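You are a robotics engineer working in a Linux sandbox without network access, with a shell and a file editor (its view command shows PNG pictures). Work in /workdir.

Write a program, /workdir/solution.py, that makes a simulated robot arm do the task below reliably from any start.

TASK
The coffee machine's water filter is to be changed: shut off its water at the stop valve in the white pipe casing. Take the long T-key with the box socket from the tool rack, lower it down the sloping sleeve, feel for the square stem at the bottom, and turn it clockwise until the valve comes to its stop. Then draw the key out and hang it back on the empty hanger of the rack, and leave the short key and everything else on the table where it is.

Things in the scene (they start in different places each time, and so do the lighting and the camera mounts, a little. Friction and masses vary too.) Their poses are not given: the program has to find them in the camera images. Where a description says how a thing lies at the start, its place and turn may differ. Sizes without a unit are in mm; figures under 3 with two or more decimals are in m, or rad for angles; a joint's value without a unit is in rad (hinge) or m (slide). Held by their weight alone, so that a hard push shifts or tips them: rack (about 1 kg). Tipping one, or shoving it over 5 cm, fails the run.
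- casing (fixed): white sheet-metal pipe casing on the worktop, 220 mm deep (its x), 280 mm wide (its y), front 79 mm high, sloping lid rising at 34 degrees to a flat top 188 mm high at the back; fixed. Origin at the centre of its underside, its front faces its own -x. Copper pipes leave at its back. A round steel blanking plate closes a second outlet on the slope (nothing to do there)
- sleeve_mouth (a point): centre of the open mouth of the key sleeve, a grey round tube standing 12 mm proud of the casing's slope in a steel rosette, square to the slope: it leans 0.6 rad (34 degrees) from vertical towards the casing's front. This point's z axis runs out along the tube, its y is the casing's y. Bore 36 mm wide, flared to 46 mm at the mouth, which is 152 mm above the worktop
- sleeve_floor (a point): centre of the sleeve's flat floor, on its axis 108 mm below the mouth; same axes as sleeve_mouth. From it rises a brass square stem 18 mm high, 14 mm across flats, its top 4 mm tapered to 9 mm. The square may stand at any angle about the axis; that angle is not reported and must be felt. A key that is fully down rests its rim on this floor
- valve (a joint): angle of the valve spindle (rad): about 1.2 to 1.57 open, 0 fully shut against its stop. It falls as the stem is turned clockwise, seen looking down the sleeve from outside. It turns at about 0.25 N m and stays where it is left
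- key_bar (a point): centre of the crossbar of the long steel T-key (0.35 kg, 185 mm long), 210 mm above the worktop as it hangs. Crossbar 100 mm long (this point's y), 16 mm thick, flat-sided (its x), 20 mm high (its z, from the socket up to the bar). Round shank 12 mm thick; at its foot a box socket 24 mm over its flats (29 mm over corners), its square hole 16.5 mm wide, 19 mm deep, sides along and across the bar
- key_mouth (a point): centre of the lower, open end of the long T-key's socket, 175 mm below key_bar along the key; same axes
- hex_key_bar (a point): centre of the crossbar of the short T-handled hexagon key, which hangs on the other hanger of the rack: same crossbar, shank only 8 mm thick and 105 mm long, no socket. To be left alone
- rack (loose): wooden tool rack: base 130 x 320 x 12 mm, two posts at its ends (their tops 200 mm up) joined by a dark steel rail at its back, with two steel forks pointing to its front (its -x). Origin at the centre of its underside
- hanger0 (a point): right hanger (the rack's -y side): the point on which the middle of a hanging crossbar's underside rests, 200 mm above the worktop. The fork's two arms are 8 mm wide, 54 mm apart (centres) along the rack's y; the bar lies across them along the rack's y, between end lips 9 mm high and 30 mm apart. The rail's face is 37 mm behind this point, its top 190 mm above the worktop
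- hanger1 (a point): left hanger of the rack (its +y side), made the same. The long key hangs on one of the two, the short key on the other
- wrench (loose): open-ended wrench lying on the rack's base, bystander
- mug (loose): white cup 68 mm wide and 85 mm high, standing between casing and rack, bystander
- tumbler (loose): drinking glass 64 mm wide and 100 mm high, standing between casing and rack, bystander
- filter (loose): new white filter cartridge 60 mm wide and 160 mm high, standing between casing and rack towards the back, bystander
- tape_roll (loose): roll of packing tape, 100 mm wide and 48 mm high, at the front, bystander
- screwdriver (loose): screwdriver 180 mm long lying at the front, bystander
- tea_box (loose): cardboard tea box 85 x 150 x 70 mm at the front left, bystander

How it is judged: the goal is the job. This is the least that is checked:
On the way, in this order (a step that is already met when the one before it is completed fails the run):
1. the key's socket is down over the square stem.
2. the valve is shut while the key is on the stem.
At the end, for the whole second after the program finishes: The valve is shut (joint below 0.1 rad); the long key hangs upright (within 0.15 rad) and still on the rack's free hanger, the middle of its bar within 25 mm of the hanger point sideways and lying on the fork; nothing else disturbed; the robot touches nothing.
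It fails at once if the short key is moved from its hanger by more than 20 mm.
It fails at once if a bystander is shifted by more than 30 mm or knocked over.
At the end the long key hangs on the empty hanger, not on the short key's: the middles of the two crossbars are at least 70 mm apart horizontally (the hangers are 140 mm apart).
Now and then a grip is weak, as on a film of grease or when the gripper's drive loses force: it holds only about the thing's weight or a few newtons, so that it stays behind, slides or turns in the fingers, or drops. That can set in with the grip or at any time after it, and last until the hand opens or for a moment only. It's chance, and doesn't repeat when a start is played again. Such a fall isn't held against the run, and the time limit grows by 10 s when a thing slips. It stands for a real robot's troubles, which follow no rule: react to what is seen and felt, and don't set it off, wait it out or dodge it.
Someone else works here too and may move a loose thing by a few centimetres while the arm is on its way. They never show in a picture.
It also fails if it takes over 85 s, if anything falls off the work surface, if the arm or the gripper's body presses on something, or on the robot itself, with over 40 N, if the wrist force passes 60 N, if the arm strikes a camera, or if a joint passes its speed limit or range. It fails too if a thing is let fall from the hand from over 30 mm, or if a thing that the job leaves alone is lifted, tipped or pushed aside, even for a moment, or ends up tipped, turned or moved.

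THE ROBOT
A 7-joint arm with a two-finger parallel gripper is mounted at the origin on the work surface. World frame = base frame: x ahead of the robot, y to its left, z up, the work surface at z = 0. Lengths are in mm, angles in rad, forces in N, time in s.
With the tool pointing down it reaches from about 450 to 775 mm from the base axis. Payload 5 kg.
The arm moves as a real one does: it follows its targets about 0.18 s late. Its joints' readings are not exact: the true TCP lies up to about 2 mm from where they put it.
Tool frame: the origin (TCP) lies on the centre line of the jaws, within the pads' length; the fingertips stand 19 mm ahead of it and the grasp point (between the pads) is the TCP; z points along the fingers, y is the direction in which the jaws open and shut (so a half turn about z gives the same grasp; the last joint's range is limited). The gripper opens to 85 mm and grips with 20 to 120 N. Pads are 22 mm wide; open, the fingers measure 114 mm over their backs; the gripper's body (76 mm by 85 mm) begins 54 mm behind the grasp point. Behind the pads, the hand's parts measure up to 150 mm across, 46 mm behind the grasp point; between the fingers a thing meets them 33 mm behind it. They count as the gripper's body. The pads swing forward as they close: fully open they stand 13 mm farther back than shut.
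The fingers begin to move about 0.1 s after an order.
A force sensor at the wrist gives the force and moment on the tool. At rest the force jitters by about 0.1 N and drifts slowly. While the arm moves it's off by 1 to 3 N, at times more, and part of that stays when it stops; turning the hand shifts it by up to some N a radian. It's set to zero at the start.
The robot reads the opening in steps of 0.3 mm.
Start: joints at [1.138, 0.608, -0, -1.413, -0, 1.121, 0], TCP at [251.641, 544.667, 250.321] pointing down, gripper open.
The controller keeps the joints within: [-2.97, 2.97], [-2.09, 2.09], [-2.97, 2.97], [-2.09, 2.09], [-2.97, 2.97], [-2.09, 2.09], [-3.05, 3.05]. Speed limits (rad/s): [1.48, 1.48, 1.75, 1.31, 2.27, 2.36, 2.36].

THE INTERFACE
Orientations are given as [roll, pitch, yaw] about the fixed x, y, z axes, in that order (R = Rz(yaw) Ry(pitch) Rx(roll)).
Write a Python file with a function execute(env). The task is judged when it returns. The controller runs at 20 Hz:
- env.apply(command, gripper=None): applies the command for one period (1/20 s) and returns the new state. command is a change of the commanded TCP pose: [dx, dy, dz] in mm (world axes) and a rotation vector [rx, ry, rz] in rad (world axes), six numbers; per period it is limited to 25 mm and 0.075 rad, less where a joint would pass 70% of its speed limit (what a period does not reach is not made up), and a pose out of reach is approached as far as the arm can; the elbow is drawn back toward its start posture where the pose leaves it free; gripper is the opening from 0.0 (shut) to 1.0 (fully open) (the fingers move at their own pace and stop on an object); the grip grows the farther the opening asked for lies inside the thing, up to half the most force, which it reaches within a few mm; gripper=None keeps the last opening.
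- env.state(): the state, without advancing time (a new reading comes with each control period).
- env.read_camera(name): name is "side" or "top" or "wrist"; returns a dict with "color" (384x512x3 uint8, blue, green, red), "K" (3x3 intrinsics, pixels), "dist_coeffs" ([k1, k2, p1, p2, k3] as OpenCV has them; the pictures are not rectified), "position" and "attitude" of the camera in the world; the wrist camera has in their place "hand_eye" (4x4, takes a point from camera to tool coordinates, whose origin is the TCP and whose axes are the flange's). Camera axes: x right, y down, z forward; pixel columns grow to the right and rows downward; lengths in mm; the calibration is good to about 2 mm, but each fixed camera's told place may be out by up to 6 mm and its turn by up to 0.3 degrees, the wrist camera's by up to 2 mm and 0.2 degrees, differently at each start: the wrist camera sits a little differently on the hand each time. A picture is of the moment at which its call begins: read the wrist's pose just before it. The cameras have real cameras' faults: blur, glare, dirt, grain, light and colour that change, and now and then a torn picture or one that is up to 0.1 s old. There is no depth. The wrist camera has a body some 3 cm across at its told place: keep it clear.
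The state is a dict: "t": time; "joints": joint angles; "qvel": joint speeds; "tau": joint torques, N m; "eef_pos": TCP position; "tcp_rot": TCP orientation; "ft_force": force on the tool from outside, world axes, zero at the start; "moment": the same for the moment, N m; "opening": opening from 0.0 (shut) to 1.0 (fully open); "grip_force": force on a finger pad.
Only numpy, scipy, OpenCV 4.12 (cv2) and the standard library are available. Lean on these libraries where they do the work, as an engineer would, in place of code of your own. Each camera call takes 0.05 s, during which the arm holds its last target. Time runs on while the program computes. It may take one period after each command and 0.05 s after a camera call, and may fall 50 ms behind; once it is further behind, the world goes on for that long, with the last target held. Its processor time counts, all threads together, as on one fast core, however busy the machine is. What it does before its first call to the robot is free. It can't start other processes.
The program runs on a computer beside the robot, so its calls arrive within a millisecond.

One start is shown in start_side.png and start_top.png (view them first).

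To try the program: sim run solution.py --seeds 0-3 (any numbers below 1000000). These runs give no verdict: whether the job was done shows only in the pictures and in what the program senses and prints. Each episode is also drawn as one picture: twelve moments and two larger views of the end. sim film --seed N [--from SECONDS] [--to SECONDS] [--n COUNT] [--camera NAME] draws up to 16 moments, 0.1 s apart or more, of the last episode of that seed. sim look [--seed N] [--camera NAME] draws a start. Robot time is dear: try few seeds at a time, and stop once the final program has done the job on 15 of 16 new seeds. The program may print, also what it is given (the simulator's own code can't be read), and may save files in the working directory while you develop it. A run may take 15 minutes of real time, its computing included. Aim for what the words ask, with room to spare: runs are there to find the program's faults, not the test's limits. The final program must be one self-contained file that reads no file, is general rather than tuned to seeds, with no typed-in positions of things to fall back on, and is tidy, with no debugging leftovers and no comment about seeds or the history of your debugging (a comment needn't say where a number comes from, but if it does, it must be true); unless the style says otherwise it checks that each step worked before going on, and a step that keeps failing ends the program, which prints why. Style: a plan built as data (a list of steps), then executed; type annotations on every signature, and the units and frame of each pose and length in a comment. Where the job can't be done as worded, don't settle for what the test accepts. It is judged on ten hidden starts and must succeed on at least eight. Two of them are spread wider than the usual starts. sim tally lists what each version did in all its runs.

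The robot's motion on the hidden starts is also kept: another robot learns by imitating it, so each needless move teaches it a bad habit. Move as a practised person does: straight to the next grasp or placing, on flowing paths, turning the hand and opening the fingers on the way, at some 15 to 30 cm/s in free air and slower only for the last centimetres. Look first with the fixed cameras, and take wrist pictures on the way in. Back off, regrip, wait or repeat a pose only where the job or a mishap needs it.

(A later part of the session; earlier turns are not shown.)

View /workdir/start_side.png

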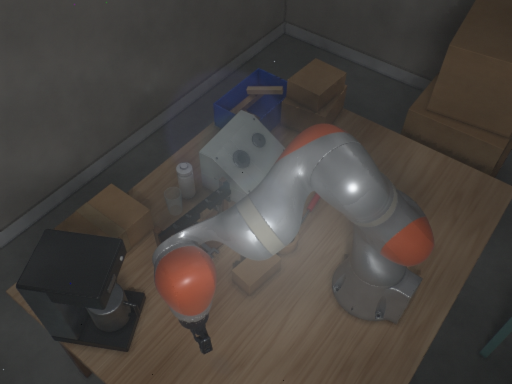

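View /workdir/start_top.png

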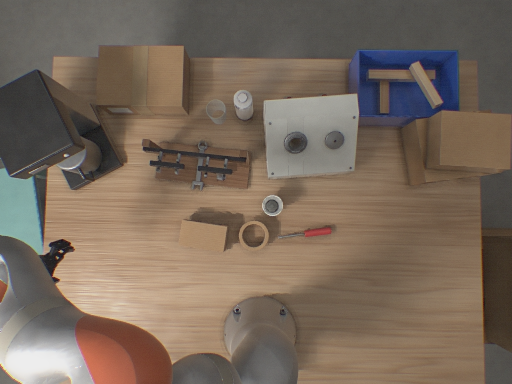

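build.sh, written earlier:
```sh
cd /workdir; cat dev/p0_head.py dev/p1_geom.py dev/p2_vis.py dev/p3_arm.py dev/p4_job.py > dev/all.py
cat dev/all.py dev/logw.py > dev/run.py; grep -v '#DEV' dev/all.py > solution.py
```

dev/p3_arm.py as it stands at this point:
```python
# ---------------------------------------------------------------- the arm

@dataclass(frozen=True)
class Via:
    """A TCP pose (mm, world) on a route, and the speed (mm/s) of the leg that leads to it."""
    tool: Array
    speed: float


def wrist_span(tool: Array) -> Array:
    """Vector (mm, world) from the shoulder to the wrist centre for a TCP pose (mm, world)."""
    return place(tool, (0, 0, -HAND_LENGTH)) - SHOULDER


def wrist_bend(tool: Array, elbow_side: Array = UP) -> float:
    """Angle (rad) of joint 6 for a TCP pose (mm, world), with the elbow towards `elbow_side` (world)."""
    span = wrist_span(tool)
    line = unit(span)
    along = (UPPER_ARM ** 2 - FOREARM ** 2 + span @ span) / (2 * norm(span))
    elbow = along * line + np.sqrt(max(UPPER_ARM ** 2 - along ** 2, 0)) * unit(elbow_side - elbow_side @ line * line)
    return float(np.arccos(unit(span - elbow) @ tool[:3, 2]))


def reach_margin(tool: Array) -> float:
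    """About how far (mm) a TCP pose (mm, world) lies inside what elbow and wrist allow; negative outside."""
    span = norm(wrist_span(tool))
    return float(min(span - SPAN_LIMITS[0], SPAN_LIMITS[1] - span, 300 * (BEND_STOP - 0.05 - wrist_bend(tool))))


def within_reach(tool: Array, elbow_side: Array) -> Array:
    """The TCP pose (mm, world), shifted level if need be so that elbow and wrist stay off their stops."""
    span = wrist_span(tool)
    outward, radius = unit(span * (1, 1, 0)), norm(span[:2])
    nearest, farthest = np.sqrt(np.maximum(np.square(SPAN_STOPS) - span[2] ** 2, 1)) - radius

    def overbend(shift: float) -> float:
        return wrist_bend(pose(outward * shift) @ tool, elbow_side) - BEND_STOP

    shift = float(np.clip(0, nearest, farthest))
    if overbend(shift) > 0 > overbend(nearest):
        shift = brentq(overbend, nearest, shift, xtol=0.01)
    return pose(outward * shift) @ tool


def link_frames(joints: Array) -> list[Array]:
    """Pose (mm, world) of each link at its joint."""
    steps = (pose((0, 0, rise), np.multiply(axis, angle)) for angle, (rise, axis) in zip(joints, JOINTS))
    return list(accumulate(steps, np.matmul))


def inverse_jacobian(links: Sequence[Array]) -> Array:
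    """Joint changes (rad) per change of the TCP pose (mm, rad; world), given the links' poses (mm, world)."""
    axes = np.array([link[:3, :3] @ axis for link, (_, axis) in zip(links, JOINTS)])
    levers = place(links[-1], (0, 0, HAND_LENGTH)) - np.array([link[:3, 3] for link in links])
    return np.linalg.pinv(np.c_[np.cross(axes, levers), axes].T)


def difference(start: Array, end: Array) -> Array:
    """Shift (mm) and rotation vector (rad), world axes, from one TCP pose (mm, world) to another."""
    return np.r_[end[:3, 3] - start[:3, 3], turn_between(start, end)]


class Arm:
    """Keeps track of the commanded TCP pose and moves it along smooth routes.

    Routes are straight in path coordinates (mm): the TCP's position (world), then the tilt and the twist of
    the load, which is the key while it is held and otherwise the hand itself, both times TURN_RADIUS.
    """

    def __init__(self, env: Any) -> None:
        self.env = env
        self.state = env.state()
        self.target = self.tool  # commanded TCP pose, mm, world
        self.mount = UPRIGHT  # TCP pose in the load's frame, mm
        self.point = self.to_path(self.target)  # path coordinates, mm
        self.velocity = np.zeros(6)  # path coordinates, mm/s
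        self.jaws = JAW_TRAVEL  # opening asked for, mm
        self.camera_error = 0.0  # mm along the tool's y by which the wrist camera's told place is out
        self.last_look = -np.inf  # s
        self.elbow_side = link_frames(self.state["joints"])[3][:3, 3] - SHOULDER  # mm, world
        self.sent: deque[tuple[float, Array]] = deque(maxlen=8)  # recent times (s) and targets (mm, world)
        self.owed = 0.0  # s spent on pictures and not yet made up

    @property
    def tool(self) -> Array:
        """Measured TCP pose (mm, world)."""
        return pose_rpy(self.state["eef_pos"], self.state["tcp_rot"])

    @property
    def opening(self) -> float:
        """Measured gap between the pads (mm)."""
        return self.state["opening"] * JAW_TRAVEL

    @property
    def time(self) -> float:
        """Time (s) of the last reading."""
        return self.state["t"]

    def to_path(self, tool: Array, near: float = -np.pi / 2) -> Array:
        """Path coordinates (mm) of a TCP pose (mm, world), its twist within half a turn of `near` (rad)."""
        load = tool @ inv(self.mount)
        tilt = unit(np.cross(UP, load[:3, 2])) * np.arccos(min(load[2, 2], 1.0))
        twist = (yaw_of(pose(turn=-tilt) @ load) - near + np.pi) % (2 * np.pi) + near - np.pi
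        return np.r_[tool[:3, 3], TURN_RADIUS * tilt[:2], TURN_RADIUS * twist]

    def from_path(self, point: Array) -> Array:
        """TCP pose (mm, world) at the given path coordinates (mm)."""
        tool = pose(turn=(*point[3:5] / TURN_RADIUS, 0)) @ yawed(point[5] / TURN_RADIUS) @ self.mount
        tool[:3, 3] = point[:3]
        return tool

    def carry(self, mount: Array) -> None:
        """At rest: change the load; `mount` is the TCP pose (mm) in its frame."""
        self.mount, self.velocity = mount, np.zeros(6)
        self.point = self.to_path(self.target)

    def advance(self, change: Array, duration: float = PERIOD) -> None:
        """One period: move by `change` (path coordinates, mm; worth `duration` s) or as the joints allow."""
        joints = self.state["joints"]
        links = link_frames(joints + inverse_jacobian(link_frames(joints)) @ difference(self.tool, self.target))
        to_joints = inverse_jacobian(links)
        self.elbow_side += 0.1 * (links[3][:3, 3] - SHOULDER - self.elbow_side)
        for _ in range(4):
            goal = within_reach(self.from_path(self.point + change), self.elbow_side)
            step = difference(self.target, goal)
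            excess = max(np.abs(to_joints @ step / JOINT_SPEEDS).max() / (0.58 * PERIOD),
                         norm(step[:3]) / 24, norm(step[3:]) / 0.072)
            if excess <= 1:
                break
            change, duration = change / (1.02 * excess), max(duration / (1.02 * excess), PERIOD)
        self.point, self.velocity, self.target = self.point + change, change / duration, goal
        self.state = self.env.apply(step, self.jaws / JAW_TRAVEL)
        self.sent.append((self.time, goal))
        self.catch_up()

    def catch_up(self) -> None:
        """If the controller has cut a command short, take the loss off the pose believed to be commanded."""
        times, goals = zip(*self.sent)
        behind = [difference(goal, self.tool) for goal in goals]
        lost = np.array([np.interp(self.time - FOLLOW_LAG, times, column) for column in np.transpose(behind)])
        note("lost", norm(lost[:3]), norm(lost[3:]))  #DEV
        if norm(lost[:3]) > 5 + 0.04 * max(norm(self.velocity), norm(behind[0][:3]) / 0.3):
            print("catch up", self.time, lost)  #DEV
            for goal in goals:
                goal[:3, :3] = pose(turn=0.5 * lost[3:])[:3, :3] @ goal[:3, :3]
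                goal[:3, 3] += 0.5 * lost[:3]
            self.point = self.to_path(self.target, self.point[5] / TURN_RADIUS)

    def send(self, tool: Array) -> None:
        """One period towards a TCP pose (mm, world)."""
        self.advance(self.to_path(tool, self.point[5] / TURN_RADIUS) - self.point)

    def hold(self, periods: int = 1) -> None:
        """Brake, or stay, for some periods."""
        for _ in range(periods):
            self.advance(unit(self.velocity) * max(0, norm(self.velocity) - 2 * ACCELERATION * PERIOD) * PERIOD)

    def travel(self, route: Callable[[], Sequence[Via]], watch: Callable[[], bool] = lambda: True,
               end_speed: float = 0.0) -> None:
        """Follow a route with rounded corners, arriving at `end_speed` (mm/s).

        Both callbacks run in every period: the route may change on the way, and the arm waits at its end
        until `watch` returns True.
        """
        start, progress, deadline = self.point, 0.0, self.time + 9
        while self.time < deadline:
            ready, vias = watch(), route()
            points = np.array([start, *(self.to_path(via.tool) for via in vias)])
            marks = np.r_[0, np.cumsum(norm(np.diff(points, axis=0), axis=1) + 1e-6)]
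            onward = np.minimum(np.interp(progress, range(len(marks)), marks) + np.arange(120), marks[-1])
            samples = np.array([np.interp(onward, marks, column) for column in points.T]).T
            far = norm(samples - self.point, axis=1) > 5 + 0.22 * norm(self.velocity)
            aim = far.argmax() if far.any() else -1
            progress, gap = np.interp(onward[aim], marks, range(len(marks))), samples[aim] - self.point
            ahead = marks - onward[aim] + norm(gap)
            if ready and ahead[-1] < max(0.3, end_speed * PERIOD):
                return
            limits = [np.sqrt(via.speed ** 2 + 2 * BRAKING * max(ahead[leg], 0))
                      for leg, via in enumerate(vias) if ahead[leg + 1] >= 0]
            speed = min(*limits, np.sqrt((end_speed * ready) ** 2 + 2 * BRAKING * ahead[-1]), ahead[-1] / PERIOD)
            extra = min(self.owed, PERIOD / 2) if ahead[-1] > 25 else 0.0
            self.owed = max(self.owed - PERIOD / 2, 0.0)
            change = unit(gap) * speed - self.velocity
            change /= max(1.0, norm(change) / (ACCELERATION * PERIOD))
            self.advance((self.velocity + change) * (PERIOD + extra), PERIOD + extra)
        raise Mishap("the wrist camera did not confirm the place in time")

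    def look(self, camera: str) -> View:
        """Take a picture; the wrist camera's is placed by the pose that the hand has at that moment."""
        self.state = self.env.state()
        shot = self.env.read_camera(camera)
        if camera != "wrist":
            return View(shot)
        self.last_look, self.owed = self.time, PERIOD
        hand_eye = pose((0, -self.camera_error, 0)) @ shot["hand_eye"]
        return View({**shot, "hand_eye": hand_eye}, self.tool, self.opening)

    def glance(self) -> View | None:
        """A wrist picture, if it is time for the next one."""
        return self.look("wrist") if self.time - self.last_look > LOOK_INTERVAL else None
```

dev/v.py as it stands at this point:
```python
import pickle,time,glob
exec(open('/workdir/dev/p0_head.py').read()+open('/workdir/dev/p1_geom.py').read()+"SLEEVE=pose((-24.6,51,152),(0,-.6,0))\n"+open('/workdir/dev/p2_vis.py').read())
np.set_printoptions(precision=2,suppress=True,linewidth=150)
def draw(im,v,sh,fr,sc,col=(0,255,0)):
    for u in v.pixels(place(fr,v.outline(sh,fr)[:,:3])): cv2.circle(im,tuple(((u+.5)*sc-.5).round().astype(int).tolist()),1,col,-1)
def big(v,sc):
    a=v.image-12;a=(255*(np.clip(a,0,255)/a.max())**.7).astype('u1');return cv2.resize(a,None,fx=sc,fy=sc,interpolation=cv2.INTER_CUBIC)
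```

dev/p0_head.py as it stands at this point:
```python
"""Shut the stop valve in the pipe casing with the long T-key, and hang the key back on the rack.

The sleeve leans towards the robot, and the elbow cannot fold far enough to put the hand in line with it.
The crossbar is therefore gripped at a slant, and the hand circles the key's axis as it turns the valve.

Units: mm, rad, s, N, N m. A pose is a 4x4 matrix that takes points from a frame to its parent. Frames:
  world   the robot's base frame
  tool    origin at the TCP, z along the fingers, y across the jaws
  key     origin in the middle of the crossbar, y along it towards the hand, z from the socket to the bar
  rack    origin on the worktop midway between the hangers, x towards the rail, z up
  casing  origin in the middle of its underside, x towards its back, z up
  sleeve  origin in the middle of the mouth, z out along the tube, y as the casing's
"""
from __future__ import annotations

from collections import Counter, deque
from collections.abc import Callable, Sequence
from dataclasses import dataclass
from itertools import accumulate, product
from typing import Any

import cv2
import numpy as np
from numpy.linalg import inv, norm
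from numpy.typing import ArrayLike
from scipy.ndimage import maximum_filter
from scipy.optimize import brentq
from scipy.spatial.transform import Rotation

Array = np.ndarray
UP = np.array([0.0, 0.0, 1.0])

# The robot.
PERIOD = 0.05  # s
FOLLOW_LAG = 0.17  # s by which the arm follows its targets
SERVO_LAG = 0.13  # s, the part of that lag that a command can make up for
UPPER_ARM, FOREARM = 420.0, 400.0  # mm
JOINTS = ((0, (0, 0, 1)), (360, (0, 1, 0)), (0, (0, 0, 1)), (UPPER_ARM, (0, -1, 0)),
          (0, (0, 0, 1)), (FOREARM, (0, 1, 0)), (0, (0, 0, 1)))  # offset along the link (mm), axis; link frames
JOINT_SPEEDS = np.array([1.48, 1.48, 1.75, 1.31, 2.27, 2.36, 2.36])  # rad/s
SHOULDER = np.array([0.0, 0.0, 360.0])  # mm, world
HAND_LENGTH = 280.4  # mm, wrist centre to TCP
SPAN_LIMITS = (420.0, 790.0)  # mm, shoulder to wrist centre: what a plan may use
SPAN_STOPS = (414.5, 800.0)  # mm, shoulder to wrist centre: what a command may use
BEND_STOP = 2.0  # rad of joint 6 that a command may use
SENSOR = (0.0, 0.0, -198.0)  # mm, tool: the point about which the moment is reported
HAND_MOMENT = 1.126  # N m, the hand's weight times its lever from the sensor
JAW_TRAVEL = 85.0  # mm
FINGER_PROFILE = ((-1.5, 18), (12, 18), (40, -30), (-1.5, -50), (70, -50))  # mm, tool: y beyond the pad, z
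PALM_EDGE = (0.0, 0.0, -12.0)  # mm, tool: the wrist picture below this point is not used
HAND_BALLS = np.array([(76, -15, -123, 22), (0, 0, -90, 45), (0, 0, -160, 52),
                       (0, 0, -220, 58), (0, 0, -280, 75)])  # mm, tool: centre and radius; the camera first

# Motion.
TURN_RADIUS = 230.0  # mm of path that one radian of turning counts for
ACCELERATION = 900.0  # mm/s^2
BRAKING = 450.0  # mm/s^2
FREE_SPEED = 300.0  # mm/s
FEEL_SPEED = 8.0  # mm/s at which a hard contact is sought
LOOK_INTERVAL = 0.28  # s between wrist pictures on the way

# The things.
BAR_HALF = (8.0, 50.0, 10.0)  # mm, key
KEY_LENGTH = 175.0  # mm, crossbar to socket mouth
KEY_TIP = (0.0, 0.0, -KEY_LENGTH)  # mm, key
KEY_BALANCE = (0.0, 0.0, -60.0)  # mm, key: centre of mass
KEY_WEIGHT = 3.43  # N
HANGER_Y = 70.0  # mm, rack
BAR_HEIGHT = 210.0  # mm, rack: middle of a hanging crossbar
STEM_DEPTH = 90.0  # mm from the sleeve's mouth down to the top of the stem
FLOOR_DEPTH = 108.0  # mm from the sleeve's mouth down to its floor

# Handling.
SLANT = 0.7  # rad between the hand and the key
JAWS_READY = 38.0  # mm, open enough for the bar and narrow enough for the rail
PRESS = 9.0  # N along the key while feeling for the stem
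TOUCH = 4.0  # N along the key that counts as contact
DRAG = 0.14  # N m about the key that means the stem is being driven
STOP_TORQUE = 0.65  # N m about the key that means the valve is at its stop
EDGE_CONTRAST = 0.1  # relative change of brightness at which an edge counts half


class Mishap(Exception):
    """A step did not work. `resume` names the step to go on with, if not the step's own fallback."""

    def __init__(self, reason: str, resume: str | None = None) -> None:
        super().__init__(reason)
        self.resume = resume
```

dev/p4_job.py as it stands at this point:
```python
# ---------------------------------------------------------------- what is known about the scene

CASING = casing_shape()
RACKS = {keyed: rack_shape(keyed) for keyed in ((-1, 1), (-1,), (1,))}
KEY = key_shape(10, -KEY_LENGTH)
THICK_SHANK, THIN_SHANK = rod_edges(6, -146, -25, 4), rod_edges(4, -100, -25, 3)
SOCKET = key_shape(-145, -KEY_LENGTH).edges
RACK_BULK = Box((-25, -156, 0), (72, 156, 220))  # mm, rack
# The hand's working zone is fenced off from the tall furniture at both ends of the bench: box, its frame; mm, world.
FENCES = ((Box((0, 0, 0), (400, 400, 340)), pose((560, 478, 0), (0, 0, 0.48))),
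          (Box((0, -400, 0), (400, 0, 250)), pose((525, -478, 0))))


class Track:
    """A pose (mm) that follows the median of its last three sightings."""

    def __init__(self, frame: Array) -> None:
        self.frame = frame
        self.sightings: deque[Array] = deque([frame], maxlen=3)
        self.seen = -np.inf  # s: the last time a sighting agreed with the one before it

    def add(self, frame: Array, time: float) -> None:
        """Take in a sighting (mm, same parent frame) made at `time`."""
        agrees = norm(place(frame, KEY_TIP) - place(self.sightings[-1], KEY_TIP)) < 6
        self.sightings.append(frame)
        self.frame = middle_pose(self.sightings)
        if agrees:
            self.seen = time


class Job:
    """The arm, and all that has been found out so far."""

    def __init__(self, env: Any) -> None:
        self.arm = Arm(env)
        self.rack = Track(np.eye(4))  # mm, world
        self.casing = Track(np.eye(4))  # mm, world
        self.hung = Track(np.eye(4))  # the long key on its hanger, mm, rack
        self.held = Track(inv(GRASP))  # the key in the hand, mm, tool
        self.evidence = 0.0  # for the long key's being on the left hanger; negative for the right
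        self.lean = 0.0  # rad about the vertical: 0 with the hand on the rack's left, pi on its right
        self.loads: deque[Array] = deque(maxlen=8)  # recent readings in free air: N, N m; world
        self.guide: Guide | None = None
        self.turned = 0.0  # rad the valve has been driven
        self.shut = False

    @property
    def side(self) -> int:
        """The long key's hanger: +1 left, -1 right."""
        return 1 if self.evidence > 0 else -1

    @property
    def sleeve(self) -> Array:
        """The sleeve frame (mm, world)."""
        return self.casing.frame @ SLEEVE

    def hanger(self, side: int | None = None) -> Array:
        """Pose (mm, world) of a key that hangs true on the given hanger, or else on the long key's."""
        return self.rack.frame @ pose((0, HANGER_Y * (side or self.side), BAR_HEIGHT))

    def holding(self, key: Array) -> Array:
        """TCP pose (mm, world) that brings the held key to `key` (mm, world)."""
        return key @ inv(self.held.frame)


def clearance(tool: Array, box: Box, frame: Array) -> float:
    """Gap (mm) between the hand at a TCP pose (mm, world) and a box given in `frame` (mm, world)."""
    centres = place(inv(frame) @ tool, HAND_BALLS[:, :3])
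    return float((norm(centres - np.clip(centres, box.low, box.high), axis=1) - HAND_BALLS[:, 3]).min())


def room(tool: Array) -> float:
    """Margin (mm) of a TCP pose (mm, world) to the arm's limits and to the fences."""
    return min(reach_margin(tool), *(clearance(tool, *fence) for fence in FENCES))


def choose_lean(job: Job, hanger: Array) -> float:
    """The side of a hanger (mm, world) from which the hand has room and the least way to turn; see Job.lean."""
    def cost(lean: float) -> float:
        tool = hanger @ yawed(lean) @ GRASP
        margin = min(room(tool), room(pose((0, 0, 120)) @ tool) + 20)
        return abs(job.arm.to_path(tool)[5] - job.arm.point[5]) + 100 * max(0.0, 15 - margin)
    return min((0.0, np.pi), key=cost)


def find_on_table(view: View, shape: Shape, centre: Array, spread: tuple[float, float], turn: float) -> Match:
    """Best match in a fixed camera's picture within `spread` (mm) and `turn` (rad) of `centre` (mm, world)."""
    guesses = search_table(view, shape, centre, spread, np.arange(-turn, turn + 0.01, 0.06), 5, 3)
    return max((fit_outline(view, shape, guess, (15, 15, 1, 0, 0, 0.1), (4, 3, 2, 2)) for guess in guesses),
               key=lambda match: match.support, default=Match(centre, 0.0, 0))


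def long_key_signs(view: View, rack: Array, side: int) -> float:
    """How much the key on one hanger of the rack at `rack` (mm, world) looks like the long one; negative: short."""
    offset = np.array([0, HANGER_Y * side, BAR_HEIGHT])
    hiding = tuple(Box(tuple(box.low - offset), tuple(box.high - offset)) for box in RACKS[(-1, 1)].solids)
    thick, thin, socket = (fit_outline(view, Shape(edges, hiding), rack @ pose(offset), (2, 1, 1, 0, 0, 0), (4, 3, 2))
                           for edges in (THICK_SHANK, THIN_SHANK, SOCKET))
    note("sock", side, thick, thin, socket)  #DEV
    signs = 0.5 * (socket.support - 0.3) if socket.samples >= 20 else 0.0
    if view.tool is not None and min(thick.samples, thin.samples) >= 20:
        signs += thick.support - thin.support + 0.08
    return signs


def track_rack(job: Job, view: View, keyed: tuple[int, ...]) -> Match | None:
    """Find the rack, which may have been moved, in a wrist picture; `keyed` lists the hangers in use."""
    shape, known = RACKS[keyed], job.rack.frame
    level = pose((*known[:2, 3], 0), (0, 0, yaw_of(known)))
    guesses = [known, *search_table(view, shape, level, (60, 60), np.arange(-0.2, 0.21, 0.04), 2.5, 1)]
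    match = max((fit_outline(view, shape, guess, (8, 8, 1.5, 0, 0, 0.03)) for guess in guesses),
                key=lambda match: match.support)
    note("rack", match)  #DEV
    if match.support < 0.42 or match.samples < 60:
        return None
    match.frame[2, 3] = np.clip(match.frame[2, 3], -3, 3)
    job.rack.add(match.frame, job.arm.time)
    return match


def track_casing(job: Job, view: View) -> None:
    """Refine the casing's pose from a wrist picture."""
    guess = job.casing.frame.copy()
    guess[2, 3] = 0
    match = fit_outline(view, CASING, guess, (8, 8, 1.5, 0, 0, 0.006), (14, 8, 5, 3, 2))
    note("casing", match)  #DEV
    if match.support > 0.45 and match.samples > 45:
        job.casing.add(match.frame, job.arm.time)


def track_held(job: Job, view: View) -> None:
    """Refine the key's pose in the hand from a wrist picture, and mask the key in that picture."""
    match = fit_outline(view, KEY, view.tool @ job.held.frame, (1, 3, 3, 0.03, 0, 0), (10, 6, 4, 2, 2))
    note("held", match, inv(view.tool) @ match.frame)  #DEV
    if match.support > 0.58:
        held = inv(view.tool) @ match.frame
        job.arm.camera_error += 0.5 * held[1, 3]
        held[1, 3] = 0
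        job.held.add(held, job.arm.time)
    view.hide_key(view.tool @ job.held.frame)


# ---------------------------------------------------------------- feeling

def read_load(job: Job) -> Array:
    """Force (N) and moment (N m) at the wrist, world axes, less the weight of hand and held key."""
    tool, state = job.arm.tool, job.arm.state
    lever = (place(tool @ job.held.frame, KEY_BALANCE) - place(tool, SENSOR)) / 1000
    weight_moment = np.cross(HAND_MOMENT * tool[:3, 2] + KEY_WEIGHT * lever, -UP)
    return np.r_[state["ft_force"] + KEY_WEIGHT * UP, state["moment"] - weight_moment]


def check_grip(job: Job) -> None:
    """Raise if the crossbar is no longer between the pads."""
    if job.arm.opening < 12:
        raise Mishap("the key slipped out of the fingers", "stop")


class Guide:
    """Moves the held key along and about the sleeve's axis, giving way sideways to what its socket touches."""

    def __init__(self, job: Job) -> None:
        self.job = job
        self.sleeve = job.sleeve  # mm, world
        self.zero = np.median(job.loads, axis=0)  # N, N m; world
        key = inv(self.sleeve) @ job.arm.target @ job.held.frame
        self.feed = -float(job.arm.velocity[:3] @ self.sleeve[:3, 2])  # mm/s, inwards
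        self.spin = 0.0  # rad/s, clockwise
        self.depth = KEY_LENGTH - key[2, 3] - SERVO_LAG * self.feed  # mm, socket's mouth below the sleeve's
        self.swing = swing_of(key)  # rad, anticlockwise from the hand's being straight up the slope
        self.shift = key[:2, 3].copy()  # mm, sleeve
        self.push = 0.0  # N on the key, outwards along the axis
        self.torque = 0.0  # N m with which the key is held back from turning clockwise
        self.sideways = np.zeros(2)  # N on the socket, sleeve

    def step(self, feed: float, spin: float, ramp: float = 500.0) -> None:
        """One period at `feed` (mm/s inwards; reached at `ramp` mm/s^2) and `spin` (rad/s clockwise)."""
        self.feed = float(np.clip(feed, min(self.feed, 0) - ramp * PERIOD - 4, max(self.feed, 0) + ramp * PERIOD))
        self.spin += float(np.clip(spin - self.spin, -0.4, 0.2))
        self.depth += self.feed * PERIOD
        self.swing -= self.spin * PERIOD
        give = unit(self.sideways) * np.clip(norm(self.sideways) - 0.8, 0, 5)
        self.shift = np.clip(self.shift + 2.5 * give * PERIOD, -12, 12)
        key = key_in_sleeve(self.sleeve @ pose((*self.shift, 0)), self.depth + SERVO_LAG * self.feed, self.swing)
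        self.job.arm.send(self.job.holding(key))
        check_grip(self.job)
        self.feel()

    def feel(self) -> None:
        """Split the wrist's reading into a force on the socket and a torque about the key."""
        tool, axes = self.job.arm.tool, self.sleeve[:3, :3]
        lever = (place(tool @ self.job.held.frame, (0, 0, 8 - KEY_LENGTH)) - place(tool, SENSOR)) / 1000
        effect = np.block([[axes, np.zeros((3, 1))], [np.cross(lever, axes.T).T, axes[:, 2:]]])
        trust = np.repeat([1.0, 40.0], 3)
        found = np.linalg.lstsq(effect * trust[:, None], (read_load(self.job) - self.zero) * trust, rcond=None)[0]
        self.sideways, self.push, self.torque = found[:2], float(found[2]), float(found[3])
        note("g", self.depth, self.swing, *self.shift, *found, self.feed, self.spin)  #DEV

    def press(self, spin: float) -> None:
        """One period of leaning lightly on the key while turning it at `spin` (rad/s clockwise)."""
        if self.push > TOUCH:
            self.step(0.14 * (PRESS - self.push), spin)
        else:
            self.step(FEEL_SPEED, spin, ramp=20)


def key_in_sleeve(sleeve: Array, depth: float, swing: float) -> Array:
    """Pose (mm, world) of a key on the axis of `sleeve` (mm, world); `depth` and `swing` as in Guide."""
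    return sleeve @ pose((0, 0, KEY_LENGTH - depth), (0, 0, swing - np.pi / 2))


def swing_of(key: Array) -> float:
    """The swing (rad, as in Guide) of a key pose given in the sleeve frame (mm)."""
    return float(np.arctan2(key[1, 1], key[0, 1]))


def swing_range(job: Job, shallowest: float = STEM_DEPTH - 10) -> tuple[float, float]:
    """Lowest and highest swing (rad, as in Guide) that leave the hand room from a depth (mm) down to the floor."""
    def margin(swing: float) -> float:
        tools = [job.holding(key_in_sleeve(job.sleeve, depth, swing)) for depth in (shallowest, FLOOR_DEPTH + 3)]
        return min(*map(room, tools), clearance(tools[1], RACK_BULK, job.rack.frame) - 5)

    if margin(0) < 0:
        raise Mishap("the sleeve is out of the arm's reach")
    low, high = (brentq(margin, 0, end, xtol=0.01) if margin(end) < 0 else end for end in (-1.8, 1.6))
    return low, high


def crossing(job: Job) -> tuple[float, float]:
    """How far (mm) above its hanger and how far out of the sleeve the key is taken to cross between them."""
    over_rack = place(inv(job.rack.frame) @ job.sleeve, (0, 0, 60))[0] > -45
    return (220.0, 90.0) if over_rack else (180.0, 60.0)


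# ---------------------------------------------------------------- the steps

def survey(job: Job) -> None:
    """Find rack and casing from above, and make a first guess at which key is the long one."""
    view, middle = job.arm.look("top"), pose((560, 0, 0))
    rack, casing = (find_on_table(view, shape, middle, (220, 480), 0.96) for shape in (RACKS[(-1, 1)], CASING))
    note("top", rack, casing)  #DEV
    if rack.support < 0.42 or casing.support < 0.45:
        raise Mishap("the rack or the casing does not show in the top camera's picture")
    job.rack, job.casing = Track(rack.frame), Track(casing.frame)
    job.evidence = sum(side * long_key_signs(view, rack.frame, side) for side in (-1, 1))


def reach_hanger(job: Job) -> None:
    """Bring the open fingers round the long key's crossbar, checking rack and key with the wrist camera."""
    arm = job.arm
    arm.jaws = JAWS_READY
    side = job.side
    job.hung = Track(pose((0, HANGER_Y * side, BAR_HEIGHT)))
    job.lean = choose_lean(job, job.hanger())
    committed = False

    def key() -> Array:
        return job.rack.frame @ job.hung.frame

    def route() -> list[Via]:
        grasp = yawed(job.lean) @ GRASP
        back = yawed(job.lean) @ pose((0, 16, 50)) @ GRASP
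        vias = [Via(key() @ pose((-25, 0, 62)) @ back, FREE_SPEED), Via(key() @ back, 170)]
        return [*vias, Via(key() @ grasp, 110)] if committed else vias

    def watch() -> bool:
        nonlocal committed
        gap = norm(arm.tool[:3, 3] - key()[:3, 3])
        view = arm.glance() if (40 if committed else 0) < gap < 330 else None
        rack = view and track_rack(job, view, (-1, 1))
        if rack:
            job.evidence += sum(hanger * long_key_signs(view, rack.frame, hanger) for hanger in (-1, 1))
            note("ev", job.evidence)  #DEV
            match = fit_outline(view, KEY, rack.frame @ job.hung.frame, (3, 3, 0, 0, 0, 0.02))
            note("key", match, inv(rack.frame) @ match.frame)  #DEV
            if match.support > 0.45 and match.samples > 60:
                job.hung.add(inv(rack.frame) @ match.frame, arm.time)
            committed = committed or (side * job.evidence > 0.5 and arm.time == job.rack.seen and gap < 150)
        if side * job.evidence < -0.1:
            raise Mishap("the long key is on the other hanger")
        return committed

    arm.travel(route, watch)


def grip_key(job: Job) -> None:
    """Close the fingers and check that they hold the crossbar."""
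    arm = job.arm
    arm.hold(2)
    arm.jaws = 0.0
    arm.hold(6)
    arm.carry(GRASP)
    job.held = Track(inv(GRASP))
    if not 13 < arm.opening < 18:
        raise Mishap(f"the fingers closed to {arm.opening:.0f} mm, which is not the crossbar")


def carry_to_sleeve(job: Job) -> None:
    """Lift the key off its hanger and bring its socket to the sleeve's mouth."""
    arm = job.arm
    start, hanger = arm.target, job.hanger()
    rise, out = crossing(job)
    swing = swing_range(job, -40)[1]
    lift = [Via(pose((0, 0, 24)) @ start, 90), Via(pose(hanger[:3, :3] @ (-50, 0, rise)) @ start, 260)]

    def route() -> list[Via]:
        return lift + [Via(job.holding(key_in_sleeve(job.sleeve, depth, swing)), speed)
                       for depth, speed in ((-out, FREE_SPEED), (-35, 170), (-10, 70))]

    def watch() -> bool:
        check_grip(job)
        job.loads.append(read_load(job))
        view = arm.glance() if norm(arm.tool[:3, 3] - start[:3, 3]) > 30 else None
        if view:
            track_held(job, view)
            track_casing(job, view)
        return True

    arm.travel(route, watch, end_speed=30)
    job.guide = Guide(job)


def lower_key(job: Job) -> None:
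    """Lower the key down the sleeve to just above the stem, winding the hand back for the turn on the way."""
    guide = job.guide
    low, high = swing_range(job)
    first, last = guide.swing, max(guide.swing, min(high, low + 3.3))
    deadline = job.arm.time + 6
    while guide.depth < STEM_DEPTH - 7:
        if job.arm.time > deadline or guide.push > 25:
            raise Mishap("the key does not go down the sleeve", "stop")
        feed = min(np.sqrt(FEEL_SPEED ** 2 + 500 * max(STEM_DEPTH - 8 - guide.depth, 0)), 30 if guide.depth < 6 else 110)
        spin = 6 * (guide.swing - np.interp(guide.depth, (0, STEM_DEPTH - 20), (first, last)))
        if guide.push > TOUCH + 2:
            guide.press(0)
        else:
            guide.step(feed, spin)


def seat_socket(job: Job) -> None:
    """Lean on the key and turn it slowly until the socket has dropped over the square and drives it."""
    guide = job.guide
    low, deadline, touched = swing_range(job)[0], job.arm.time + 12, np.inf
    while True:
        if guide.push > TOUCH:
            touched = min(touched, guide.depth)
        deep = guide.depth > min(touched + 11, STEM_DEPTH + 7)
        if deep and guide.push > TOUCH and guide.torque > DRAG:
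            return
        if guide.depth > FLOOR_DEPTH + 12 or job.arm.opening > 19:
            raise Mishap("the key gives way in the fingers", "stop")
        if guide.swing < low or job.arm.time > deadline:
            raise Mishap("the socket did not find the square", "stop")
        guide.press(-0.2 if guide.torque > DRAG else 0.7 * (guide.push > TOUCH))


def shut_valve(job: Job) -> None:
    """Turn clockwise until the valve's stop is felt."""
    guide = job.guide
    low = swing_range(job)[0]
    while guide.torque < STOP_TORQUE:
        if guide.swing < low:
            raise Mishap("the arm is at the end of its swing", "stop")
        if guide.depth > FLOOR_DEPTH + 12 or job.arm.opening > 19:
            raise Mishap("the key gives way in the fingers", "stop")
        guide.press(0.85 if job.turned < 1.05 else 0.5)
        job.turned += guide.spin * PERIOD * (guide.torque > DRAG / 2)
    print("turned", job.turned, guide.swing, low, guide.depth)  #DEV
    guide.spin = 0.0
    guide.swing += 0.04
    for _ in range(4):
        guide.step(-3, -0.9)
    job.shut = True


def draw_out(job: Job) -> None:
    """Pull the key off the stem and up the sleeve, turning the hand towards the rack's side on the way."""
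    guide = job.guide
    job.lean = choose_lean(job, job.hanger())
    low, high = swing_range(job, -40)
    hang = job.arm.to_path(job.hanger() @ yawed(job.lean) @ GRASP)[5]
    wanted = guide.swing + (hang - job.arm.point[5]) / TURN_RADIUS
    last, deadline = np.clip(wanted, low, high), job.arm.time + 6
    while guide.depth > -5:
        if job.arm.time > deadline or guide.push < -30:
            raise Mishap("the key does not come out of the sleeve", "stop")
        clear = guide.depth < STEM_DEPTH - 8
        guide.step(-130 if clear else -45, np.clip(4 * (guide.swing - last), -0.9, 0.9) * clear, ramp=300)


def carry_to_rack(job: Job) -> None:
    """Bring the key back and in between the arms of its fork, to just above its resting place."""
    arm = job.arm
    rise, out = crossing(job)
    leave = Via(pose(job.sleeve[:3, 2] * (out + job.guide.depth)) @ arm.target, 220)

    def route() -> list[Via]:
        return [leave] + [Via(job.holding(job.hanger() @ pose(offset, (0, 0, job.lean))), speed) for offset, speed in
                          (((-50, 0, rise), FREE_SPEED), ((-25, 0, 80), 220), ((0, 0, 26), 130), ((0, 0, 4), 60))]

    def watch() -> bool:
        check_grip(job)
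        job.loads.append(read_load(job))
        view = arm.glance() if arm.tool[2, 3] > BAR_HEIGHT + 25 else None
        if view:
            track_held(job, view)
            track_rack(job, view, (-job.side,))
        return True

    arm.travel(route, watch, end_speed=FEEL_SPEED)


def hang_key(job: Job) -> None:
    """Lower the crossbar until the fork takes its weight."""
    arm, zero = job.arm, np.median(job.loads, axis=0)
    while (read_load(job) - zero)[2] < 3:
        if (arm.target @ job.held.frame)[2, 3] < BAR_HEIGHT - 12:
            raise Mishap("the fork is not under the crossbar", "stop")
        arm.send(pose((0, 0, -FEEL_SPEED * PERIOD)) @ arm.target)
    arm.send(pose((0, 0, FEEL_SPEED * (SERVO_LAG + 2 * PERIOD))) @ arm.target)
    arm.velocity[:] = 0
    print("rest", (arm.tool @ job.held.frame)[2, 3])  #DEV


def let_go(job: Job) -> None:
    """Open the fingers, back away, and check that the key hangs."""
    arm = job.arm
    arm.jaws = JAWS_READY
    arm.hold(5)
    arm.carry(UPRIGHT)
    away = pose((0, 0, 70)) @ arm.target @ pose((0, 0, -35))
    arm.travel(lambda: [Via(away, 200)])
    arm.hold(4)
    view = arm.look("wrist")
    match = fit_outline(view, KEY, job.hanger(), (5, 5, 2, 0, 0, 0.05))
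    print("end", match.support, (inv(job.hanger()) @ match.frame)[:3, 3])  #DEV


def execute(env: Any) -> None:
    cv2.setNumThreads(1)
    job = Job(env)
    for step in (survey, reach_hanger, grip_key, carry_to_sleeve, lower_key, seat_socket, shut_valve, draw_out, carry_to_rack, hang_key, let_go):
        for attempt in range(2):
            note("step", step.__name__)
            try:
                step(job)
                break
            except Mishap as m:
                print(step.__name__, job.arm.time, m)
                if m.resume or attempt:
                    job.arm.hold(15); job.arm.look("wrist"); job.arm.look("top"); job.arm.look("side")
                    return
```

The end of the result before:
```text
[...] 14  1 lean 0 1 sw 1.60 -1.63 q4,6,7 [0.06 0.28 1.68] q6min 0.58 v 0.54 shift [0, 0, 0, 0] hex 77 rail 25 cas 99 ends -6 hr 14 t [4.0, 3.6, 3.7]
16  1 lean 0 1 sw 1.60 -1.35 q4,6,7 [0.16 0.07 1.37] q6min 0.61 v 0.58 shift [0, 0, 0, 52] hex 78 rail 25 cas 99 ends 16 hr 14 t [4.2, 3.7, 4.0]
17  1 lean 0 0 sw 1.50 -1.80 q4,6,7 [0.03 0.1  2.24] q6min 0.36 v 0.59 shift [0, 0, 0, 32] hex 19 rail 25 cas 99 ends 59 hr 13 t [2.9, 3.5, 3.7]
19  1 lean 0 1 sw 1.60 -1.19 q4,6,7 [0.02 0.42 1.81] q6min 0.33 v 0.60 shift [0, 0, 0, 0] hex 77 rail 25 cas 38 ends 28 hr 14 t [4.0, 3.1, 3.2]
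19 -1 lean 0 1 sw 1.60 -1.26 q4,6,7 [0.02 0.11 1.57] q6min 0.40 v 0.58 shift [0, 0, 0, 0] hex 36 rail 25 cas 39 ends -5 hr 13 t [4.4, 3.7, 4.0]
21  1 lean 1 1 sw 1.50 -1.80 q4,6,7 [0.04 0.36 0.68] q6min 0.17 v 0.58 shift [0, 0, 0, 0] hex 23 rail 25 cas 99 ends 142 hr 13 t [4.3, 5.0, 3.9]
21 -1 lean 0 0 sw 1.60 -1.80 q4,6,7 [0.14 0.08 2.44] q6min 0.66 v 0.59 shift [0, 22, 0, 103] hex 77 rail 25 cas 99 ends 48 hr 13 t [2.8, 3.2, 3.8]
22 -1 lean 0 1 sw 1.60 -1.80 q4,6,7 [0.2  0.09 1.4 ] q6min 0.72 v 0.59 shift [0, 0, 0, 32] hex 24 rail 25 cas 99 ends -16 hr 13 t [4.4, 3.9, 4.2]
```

```bash
cd /workdir; python3 - <<'E'
s=open('dev/p3_arm.py').read()
s=s.replace('''    span = norm(wrist_span(tool))
    return float(min(span - SPAN_LIMITS[0], SPAN_LIMITS[1] - span, 300 * (BEND_STOP - 0.05 - wrist_bend(tool))))''','''    span, bend = norm(wrist_span(tool)), wrist_bend(tool)
    return float(min(span - SPAN_LIMITS[0], SPAN_LIMITS[1] - span,
                     300 * (bend - BEND_LIMITS[0]), 300 * (BEND_LIMITS[1] - bend)))''')
open('dev/p3_arm.py','w').write(s)
s=open('dev/p0_head.py').read()
s=s.replace("BEND_STOP =","BEND_LIMITS = (0.45, 1.95)  # rad of joint 6 that a plan may use; a straight wrist is singular\nBEND_STOP =")
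open('dev/p0_head.py','w').write(s)
s=open('dev/p4_job.py').read()
a=s.index("    if margin(0) < 0:");b=s.index("def crossing")
s=s[:a]+'''    def limit(end: float) -> float:
        return [0.0, *takewhile(lambda swing: margin(swing) >= 0, np.linspace(0, end, 26)[1:])][-1]

    return limit(-1.8), limit(1.6)


'''+s[b:]
s=s.replace("    low, high = swing_range(job)\n    first","    low, high = guide.range = swing_range(job)\n    first").replace("swing_range(job)[0]","guide.range[0]")
s=s.replace("        self.push = 0.0 ","        self.range = (0.0, 0.0)  # rad of swing that are open to the hand on the stem\n        self.push = 0.0 ")
open('dev/p4_job.py','w').write(s)
E
sed -i 's/import accumulate, product/import accumulate, product, takewhile/' dev/p0_head.py
sh dev/build.sh; for k in 0 1 2 3; do OMP_NUM_THREADS=1 python3 dev/fake.py $k > f$k.txt 2>&1 & done; wait; cat f?.txt | awk '{print}' | cut -c1-140
```

```bash
cd /workdir; sim run dev/run.py --seeds 2-7
```

```text
 1  1 lean 0 0 sw 1.60 -1.15 q4,6,7 [0.07 0.49 1.93] q6min 1.05 v 0.56 shift [0, 0, 0, 0] hex 78 rail 25 cas 73 ends 141 hr 13 t [4.0, 3.0, 
 1 -1 lean 0 0 sw 1.60 -1.15 q4,6,7 [0.02 0.66 1.79] q6min 1.06 v 0.55 shift [0, 0, 0, 0] hex 65 rail 25 cas 76 ends 142 hr 13 t [4.4, 3.2, 
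 2  1 lean 1 1 sw 1.50 -1.80 q4,6,7 [0.01 0.35 1.02] q6min 0.32 v 0.56 shift [0, 0, 0, 16] hex 21 rail 25 cas 99 ends 120 hr 13 t [4.2, 4.8,
 2 -1 lean 0 0 sw 1.50 -1.80 q4,6,7 [0.04 0.09 2.44] q6min 0.54 v 0.56 shift [0, 0, 0, 21] hex 77 rail 25 cas 99 ends 118 hr 13 t [2.9, 3.1,
 3  1 lean 0 1 sw 1.41 -0.86 q4,6,7 [0.11 0.05 1.48] q6min 0.46 v 0.59 shift [0, 0, 0, 7] hex 77 rail 25 cas 80 ends 3 hr 14 t [4.0, 3.6, 3.
 3 -1 lean 0 0 sw 1.41 -0.86 q4,6,7 [0.1  0.31 1.16] q6min 0.46 v 0.55 shift [0, 0, 0, 0] hex 20 rail 25 cas 61 ends 3 hr 13 t [4.5, 4.0, 4.
 7  1 lean 0 1 sw 1.60 -1.15 q4,6,7 [0.05 0.42 1.8 ] q6min 0.47 v 0.53 shift [0, 0, 0, 0] hex 77 rail 25 cas 71 ends 0 hr 13 t [4.0, 3.2, 3.
 7 -1 lean 0 0 sw 1.60 -1.15 q4,6,7 [0.23 0.45 1.6 ] q6min 0.90 v 0.46 shift [0, 0, 0, 0] hex 38 rail 25 cas 72 ends 1 hr 13 t [4.5, 3.6, 3.
18  1 lean 0 1 sw 1.02 -1.22 q4,6,7 [0.11 0.41 1.84] q6min 0.40 v 0.60 shift [0, 0, 0, 0] hex 77 rail 25 cas 74 ends 0 hr 13 t [4.0, 3.2, 3.
18 -1 lean 0 1 sw 1.02 -1.22 q4,6,7 [0.08 0.24 1.64] q6min 0.40 v 0.60 shift [0, 0, 0, 0] hex 29 rail 25 cas 74 ends 0 hr 13 t [4.4, 3.6, 3.
19  1 lean 0 1 sw 1.09 -1.08 q4,6,7 [0.1  0.41 1.87] q6min 0.44 v 0.54 shift [0, 0, 0, 0] hex 78 rail 25 cas 60 ends -1 hr 13 t [3.9, 3.1, 3
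19 -1 lean 0 1 sw 1.09 -1.08 q4,6,7 [0.08 0.27 1.7 ] q6min 0.55 v 0.59 shift [0, 0, 0, 0] hex 40 rail 25 cas 68 ends -1 hr 13 t [4.2, 3.5, 3
21 -1 lean 0 0 sw 1.54 -1.80 q4,6,7 [0.05 0.09 2.46] q6min 0.61 v 0.59 shift [0, 15, 0, 74] hex 77 rail 25 cas 99 ends 66 hr 13 t [2.8, 3.3,
 0 -1 lean 0 1 sw 1.34 -1.44 q4,6,7 [0.03 0.31 1.66] q6min 0.84 v 0.56 shift [0, 0, 0, 0] hex 77 rail 25 cas 99 ends 112 hr 8 t [3.1, 2.8, 2
 1  1 lean 0 1 sw 1.60 -1.01 q4,6,7 [0.01 0.44 1.86] q6min 0.75 v 0.57 shift [0, 0, 0, 0] hex 77 rail 25 cas 69 ends 144 hr 13 t [4.0, 3.0, 
 2  1 lean 1 1 sw 1.21 -1.80 q4,6,7 [0.01 0.4  0.95] q6min 0.28 v 0.57 shift [0, 0, 0, 29] hex 20 rail 24 cas 99 ends 133 hr 13 t [4.2, 4.7,
 3  1 lean 0 1 sw 1.60 -1.01 q4,6,7 [0.05 0.06 1.32] q6min 0.47 v 0.58 shift [0, 0, 0, 83] hex 77 rail 25 cas 89 ends 20 hr 13 t [4.2, 3.6, 
 3 -1 lean 0 0 sw 1.28 -0.72 q4,6,7 [0.12 0.16 1.09] q6min 0.45 v 0.57 shift [0, 0, 0, 0] hex 20 rail 25 cas 38 ends 0 hr 13 t [4.5, 4.2, 4.
 7  1 lean 0 1 sw 0.70 -1.22 q4,6,7 [0.04 0.39 1.81] q6min 0.39 v 0.60 shift [0, 0, 0, 0] hex 77 rail 25 cas 78 ends 1 hr 14 t [4.0, 3.3, 3.
 7 -1 lean 0 1 sw 1.02 -1.08 q4,6,7 [0.12 0.26 1.7 ] q6min 0.64 v 0.55 shift [0, 0, 0, 0] hex 39 rail 25 cas 73 ends 3 hr 13 t [4.4, 3.6, 3.
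 9 -1 lean 0 0 sw 0.70 -1.80 q4,6,7 [0.16 0.33 1.19] q6min 0.50 v 0.59 shift [0, 0, 0, 0] hex 21 rail 25 cas 99 ends 0 hr 13 t [4.5, 4.1, 4.
11  1 lean 1 1 sw 1.53 -1.51 q4,6,7 [0.01 0.42 1.21] q6min 0.42 v 0.47 shift [0, 0, 0, 24] hex 20 rail 25 cas 99 ends 151 hr 13 t [3.6, 4.5,
12  1 lean 0 1 sw 1.60 -1.08 q4,6,7 [0.12 0.31 1.78] q6min 0.61 v 0.48 shift [0, 0, 0, 0] hex 77 rail 25 cas 99 ends 13 hr 14 t [3.6, 3.2, 3
12 -1 lean 0 1 sw 1.60 -1.58 q4,6,7 [0.06 0.08 1.42] q6min 0.66 v 0.59 shift [0, 0, 0, 15] hex 19 rail 25 cas 99 ends 35 hr 13 t [4.2, 3.6, 
13 -1 lean 0 1 sw 1.60 -1.15 q4,6,7 [0.05 0.44 1.8 ] q6min 0.76 v 0.51 shift [0, 0, 0, 0] hex 63 rail 25 cas 70 ends 54 hr 13 t [4.2, 3.2, 3
16  1 lean 0 1 sw 1.60 -1.15 q4,6,7 [0.11 0.13 1.57] q6min 0.69 v 0.58 shift [0, 0, 0, 0] hex 77 rail 25 cas 99 ends 47 hr 14 t [4.1, 3.5, 3
18  1 lean 0 1 sw 1.15 -1.01 q4,6,7 [0.15 0.34 1.91] q6min 0.62 v 0.47 shift [0, 0, 0, 0] hex 78 rail 25 cas 62 ends 6 hr 14 t [4.0, 3.1, 3.
19  1 lean 0 1 sw 1.60 -1.01 q4,6,7 [0.11 0.45 1.91] q6min 0.64 v 0.44 shift [0, 0, 0, 0] hex 76 rail 25 cas 61 ends 20 hr 13 t [3.8, 2.9, 3
19 -1 lean 0 1 sw 0.90 -0.94 q4,6,7 [0.19 0.25 1.76] q6min 0.65 v 0.53 shift [0, 0, 0, 0] hex 49 rail 25 cas 52 ends 5 hr 13 t [4.3, 3.6, 3.
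20 -1 lean 0 1 sw 1.60 -1.15 q4,6,7 [0.01 0.07 1.38] q6min 0.40 v 0.59 shift [0, 0, 5, 41] hex 19 rail 25 cas 99 ends 12 hr 13 t [4.4, 3.7, 
21 -1 lean 0 0 sw 1.47 -1.80 q4,6,7 [0.04 0.09 2.44] q6min 0.41 v 0.59 shift [0, 18, 0, 74] hex 77 rail 25 cas 99 ends 65 hr 13 t [2.8, 3.4,
22  1 lean 0 1 sw 0.90 -1.44 q4,6,7 [0.04 0.09 1.49] q6min 0.44 v 0.58 shift [0, 0, 0, 0] hex 77 rail 25 cas 99 ends -2 hr 14 t [4.1, 3.8, 3
 0  1 lean 0 1 sw 1.02 -1.30 q4,6,7 [0.03 0.38 1.79] q6min 0.76 v 0.54 shift [0, 0, 0, 0] hex 36 rail 25 cas 79 ends 33 hr 13 t [2.8, 2.8, 2
 1  1 lean 0 0 sw 1.60 -1.15 q4,6,7 [0.18 0.5  1.87] q6min 0.93 v 0.50 shift [0, 0, 0, 0] hex 78 rail 25 cas 78 ends 122 hr 13 t [4.0, 2.9, 
 1 -1 lean 0 1 sw 1.60 -1.01 q4,6,7 [0.02 0.4  1.76] q6min 0.71 v 0.54 shift [0, 0, 0, 0] hex 63 rail 25 cas 81 ends 38 hr 13 t [4.3, 3.2, 3
 2  1 lean 0 0 sw 1.50 -1.80 q4,6,7 [0.06 0.08 2.46] q6min 0.40 v 0.59 shift [0, 82, 0, 138] hex 26 rail 25 cas 99 ends 43 hr 14 t [2.7, 3.7
 3  1 lean 0 1 sw 1.34 -0.79 q4,6,7 [0.12 0.05 1.41] q6min 0.58 v 0.58 shift [0, 0, 0, 46] hex 78 rail 25 cas 52 ends 2 hr 14 t [4.1, 3.8, 3
 3 -1 lean 0 0 sw 1.34 -0.86 q4,6,7 [0.05 0.23 1.21] q6min 0.45 v 0.59 shift [0, 0, 0, 0] hex 22 rail 25 cas 77 ends 7 hr 13 t [4.5, 4.0, 4.
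 7  1 lean 0 1 sw 0.90 -0.94 q4,6,7 [0.09 0.34 1.82] q6min 0.51 v 0.49 shift [0, 0, 0, 0] hex 77 rail 25 cas 65 ends 0 hr 13 t [4.0, 3.4, 3.
 7 -1 lean 0 0 sw 0.70 -0.94 q4,6,7 [0.26 0.33 1.59] q6min 0.49 v 0.47 shift [0, 0, 0, 0] hex 48 rail 25 cas 50 ends 3 hr 13 t [4.5, 4.0, 4.
 9  1 lean 0 1 sw 0.64 -1.80 q4,6,7 [0.01 0.09 1.41] q6min 0.45 v 0.60 shift [0, 0, 5, 24] hex 77 rail 25 cas 99 ends 0 hr 14 t [4.2, 3.8, 4
14  1 lean 0 1 sw 0.83 -1.58 q4,6,7 [0.02 0.27 1.68] q6min 0.42 v 0.59 shift [0, 0, 0, 0] hex 77 rail 25 cas 99 ends 3 hr 14 t [4.0, 3.6, 3.
16  1 lean 0 1 sw 1.60 -1.15 q4,6,7 [0.16 0.07 1.37] q6min 0.61 v 0.58 shift [0, 0, 0, 52] hex 78 rail 25 cas 99 ends 16 hr 14 t [4.2, 3.7, 
17  1 lean 0 0 sw 1.50 -1.80 q4,6,7 [0.04 0.1  2.24] q6min 0.35 v 0.59 shift [0, 0, 0, 31] hex 19 rail 25 cas 99 ends 59 hr 13 t [2.9, 3.5, 
18 -1 lean 0 1 sw 1.15 -1.15 q4,6,7 [0.16 0.28 1.71] q6min 0.67 v 0.57 shift [0, 0, 0, 0] hex 33 rail 25 cas 74 ends 7 hr 13 t [4.4, 3.6, 3.
19  1 lean 0 1 sw 1.60 -0.94 q4,6,7 [0.1  0.39 1.81] q6min 0.46 v 0.55 shift [0, 0, 0, 0] hex 77 rail 25 cas 38 ends 28 hr 14 t [4.0, 3.1, 3
19 -1 lean 0 1 sw 0.96 -0.86 q4,6,7 [0.13 0.1  1.57] q6min 0.51 v 0.58 shift [0, 0, 0, 0] hex 36 rail 25 cas 39 ends 1 hr 13 t [4.4, 3.7, 4.
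21  1 lean 1 1 sw 1.50 -1.80 q4,6,7 [0.06 0.36 0.69] q6min 0.17 v 0.58 shift [0, 0, 0, 0] hex 24 rail 25 cas 99 ends 142 hr 13 t [4.3, 4.9, 
21 -1 lean 0 0 sw 1.60 -1.80 q4,6,7 [0.14 0.08 2.44] q6min 0.66 v 0.59 shift [0, 22, 0, 103] hex 77 rail 25 cas 99 ends 48 hr 13 t [2.8, 3.2
22 -1 lean 0 1 sw 0.70 -1.80 q4,6,7 [0.04 0.08 1.4 ] q6min 0.59 v 0.59 shift [0, 0, 0, 44] hex 25 rail 25 cas 99 ends -1 hr 13 t [4.4, 4.0, 
 0 -1 lean 0 1 sw 1.40 -1.37 q4,6,7 [0.03 0.31 1.66] q6min 0.78 v 0.57 shift [0, 0, 0, 0] hex 77 rail 25 cas 99 ends 98 hr 6 t [3.0, 2.8, 2.
 1  1 lean 0 0 sw 1.60 -1.15 q4,6,7 [0.2  0.36 1.97] q6min 1.10 v 0.59 shift [0, 0, 0, 0] hex 78 rail 25 cas 61 ends 112 hr 13 t [4.0, 3.1, 
 3  1 lean 0 1 sw 1.34 -0.79 q4,6,7 [0.16 0.06 1.55] q6min 0.53 v 0.57 shift [0, 0, 0, 0] hex 76 rail 25 cas 67 ends 10 hr 14 t [4.0, 3.8, 3
 3 -1 lean 0 0 sw 1.60 -1.15 q4,6,7 [0.12 0.41 1.29] q6min 0.59 v 0.50 shift [0, 0, 0, 0] hex 19 rail 25 cas 90 ends 39 hr 13 t [4.5, 3.8, 4
 7  1 lean 0 1 sw 0.90 -1.08 q4,6,7 [0.11 0.31 1.77] q6min 0.60 v 0.53 shift [0, 0, 0, 0] hex 77 rail 25 cas 68 ends -11 hr 14 t [4.1, 3.4, 
 8  1 lean 0 1 sw 0.89 -1.80 q4,6,7 [0.01 0.18 1.5 ] q6min 0.61 v 0.57 shift [0, 0, 0, 17] hex 23 rail 25 cas 99 ends 30 hr 13 t [2.7, 3.6, 
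12  1 lean 0 1 sw 1.60 -1.08 q4,6,7 [0.12 0.41 1.85] q6min 0.48 v 0.44 shift [0, 0, 0, 0] hex 77 rail 25 cas 99 ends 7 hr 13 t [3.6, 3.1, 3.
12 -1 lean 0 1 sw 1.60 -1.22 q4,6,7 [0.13 0.07 1.4 ] q6min 0.60 v 0.59 shift [0, 0, 0, 36] hex 19 rail 25 cas 99 ends 5 hr 13 t [4.2, 3.8, 4
18  1 lean 0 1 sw 1.22 -1.08 q4,6,7 [0.28 0.31 1.83] q6min 0.74 v 0.60 shift [0, 0, 0, 0] hex 77 rail 25 cas 78 ends 4 hr 13 t [4.0, 3.2, 3.
19  1 lean 0 1 sw 0.83 -1.30 q4,6,7 [0.03 0.37 1.75] q6min 0.39 v 0.59 shift [0, 0, 0, 0] hex 77 rail 25 cas 72 ends -3 hr 13 t [4.0, 3.2, 3
20 -1 lean 0 1 sw 1.15 -1.22 q4,6,7 [0.05 0.05 1.4 ] q6min 0.55 v 0.58 shift [0, 0, 0, 37] hex 21 rail 25 cas 99 ends 1 hr 13 t [4.4, 4.0, 4
22 -1 lean 0 0 sw 0.83 -1.08 q4,6,7 [0.12 0.36 0.98] q6min 0.41 v 0.55 shift [0, 0, 0, 0] hex 22 rail 25 cas 96 ends -6 hr 13 t [4.6, 4.5, 5
```

```text
seed 2: ran (20.27 s, 0.22 s of it while the program computed)
  peaks (forces smoothed over 0.04 s; joint_speed as a share of its limit): {'wrist_N': 2.0, 'joint_speed': 0.33}
  printed:
    reach_hanger 9.0667 the wrist camera did not confirm the place in time
    reach_hanger 18.0667 the wrist camera did not confirm the place in time
    LOG 333_13048
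seed 3: ran (19.12 s, 0.22 s of it while the program computed)
  peaks (forces smoothed over 0.04 s; joint_speed as a share of its limit): {'wrist_N': 12.27, 'joint_speed': 0.48}
  printed:
    shut_valve 16.9167 the arm is at the end of its swing
    LOG 165_13057
seed 4: ran (23.65 s, 0.25 s of it while the program computed)
  peaks (forces smoothed over 0.04 s; joint_speed as a share of its limit): {'wrist_N': 15.84, 'joint_speed': 0.51}
  printed:
    turned 1.3374999999999988 -0.8865564496303996 -1.8 108.06528829356076
    rest 209.53920293755164
    end 0.5959402322769165 [-0.17482268  1.75683652 -0.44703103]
    LOG 32_13029
seed 5: ran (23.82 s, 0.23 s of it while the program computed)
  peaks (forces smoothed over 0.04 s; joint_speed as a share of its limit): {'wrist_N': 12.7, 'joint_speed': 0.37}
  printed:
    turned 1.5124999999999982 -0.4975001166563371 -1.5120000000000002 108.29544526898319
    rest 209.2135598349116
    end 0.5859990119934082 [ 0.15324595 -1.48342234 -0.43121981]
    LOG 282_12906
seed 6: ran (26.52 s, 0.23 s of it while the program computed)
  peaks (forces smoothed over 0.04 s; joint_speed as a share of its limit): {'wrist_N': 17.66, 'joint_speed': 0.53}
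  printed:
    turned 1.6374999999999977 -1.152988118617214 -1.8 104.9804384399794
    rest 211.3459106911707
    end 0.5179045796394348 [-1.73208438  1.47488675  0.13017826]
    LOG 22_12930
seed 7: ran (26.42 s, 0.22 s of it while the program computed)
  peaks (forces smoothed over 0.04 s; joint_speed as a share of its limit): {'wrist_N': 14.68, 'joint_speed': 0.44}
  printed:
    turned 1.587499999999998 -1.10249372806583 -1.2240000000000002 107.23689456651769
    rest 210.1806547031112
    end 0.5698985457420349 [-0.34049774 -0.36172196 -0.46202494]
    LOG 69_12835
seed 2 drawn, picture: /workdir/pics/film_43_2.png
seed 3 drawn, picture: /workdir/pics/film_43_3.png
seed 4 drawn, picture: /workdir/pics/film_43_4.png
seed 5 drawn, picture: /workdir/pics/film_43_5.png
seed 6 drawn, picture: /workdir/pics/film_43_6.png
seed 7 drawn, picture: /workdir/pics/film_43_7.png
6 run
```

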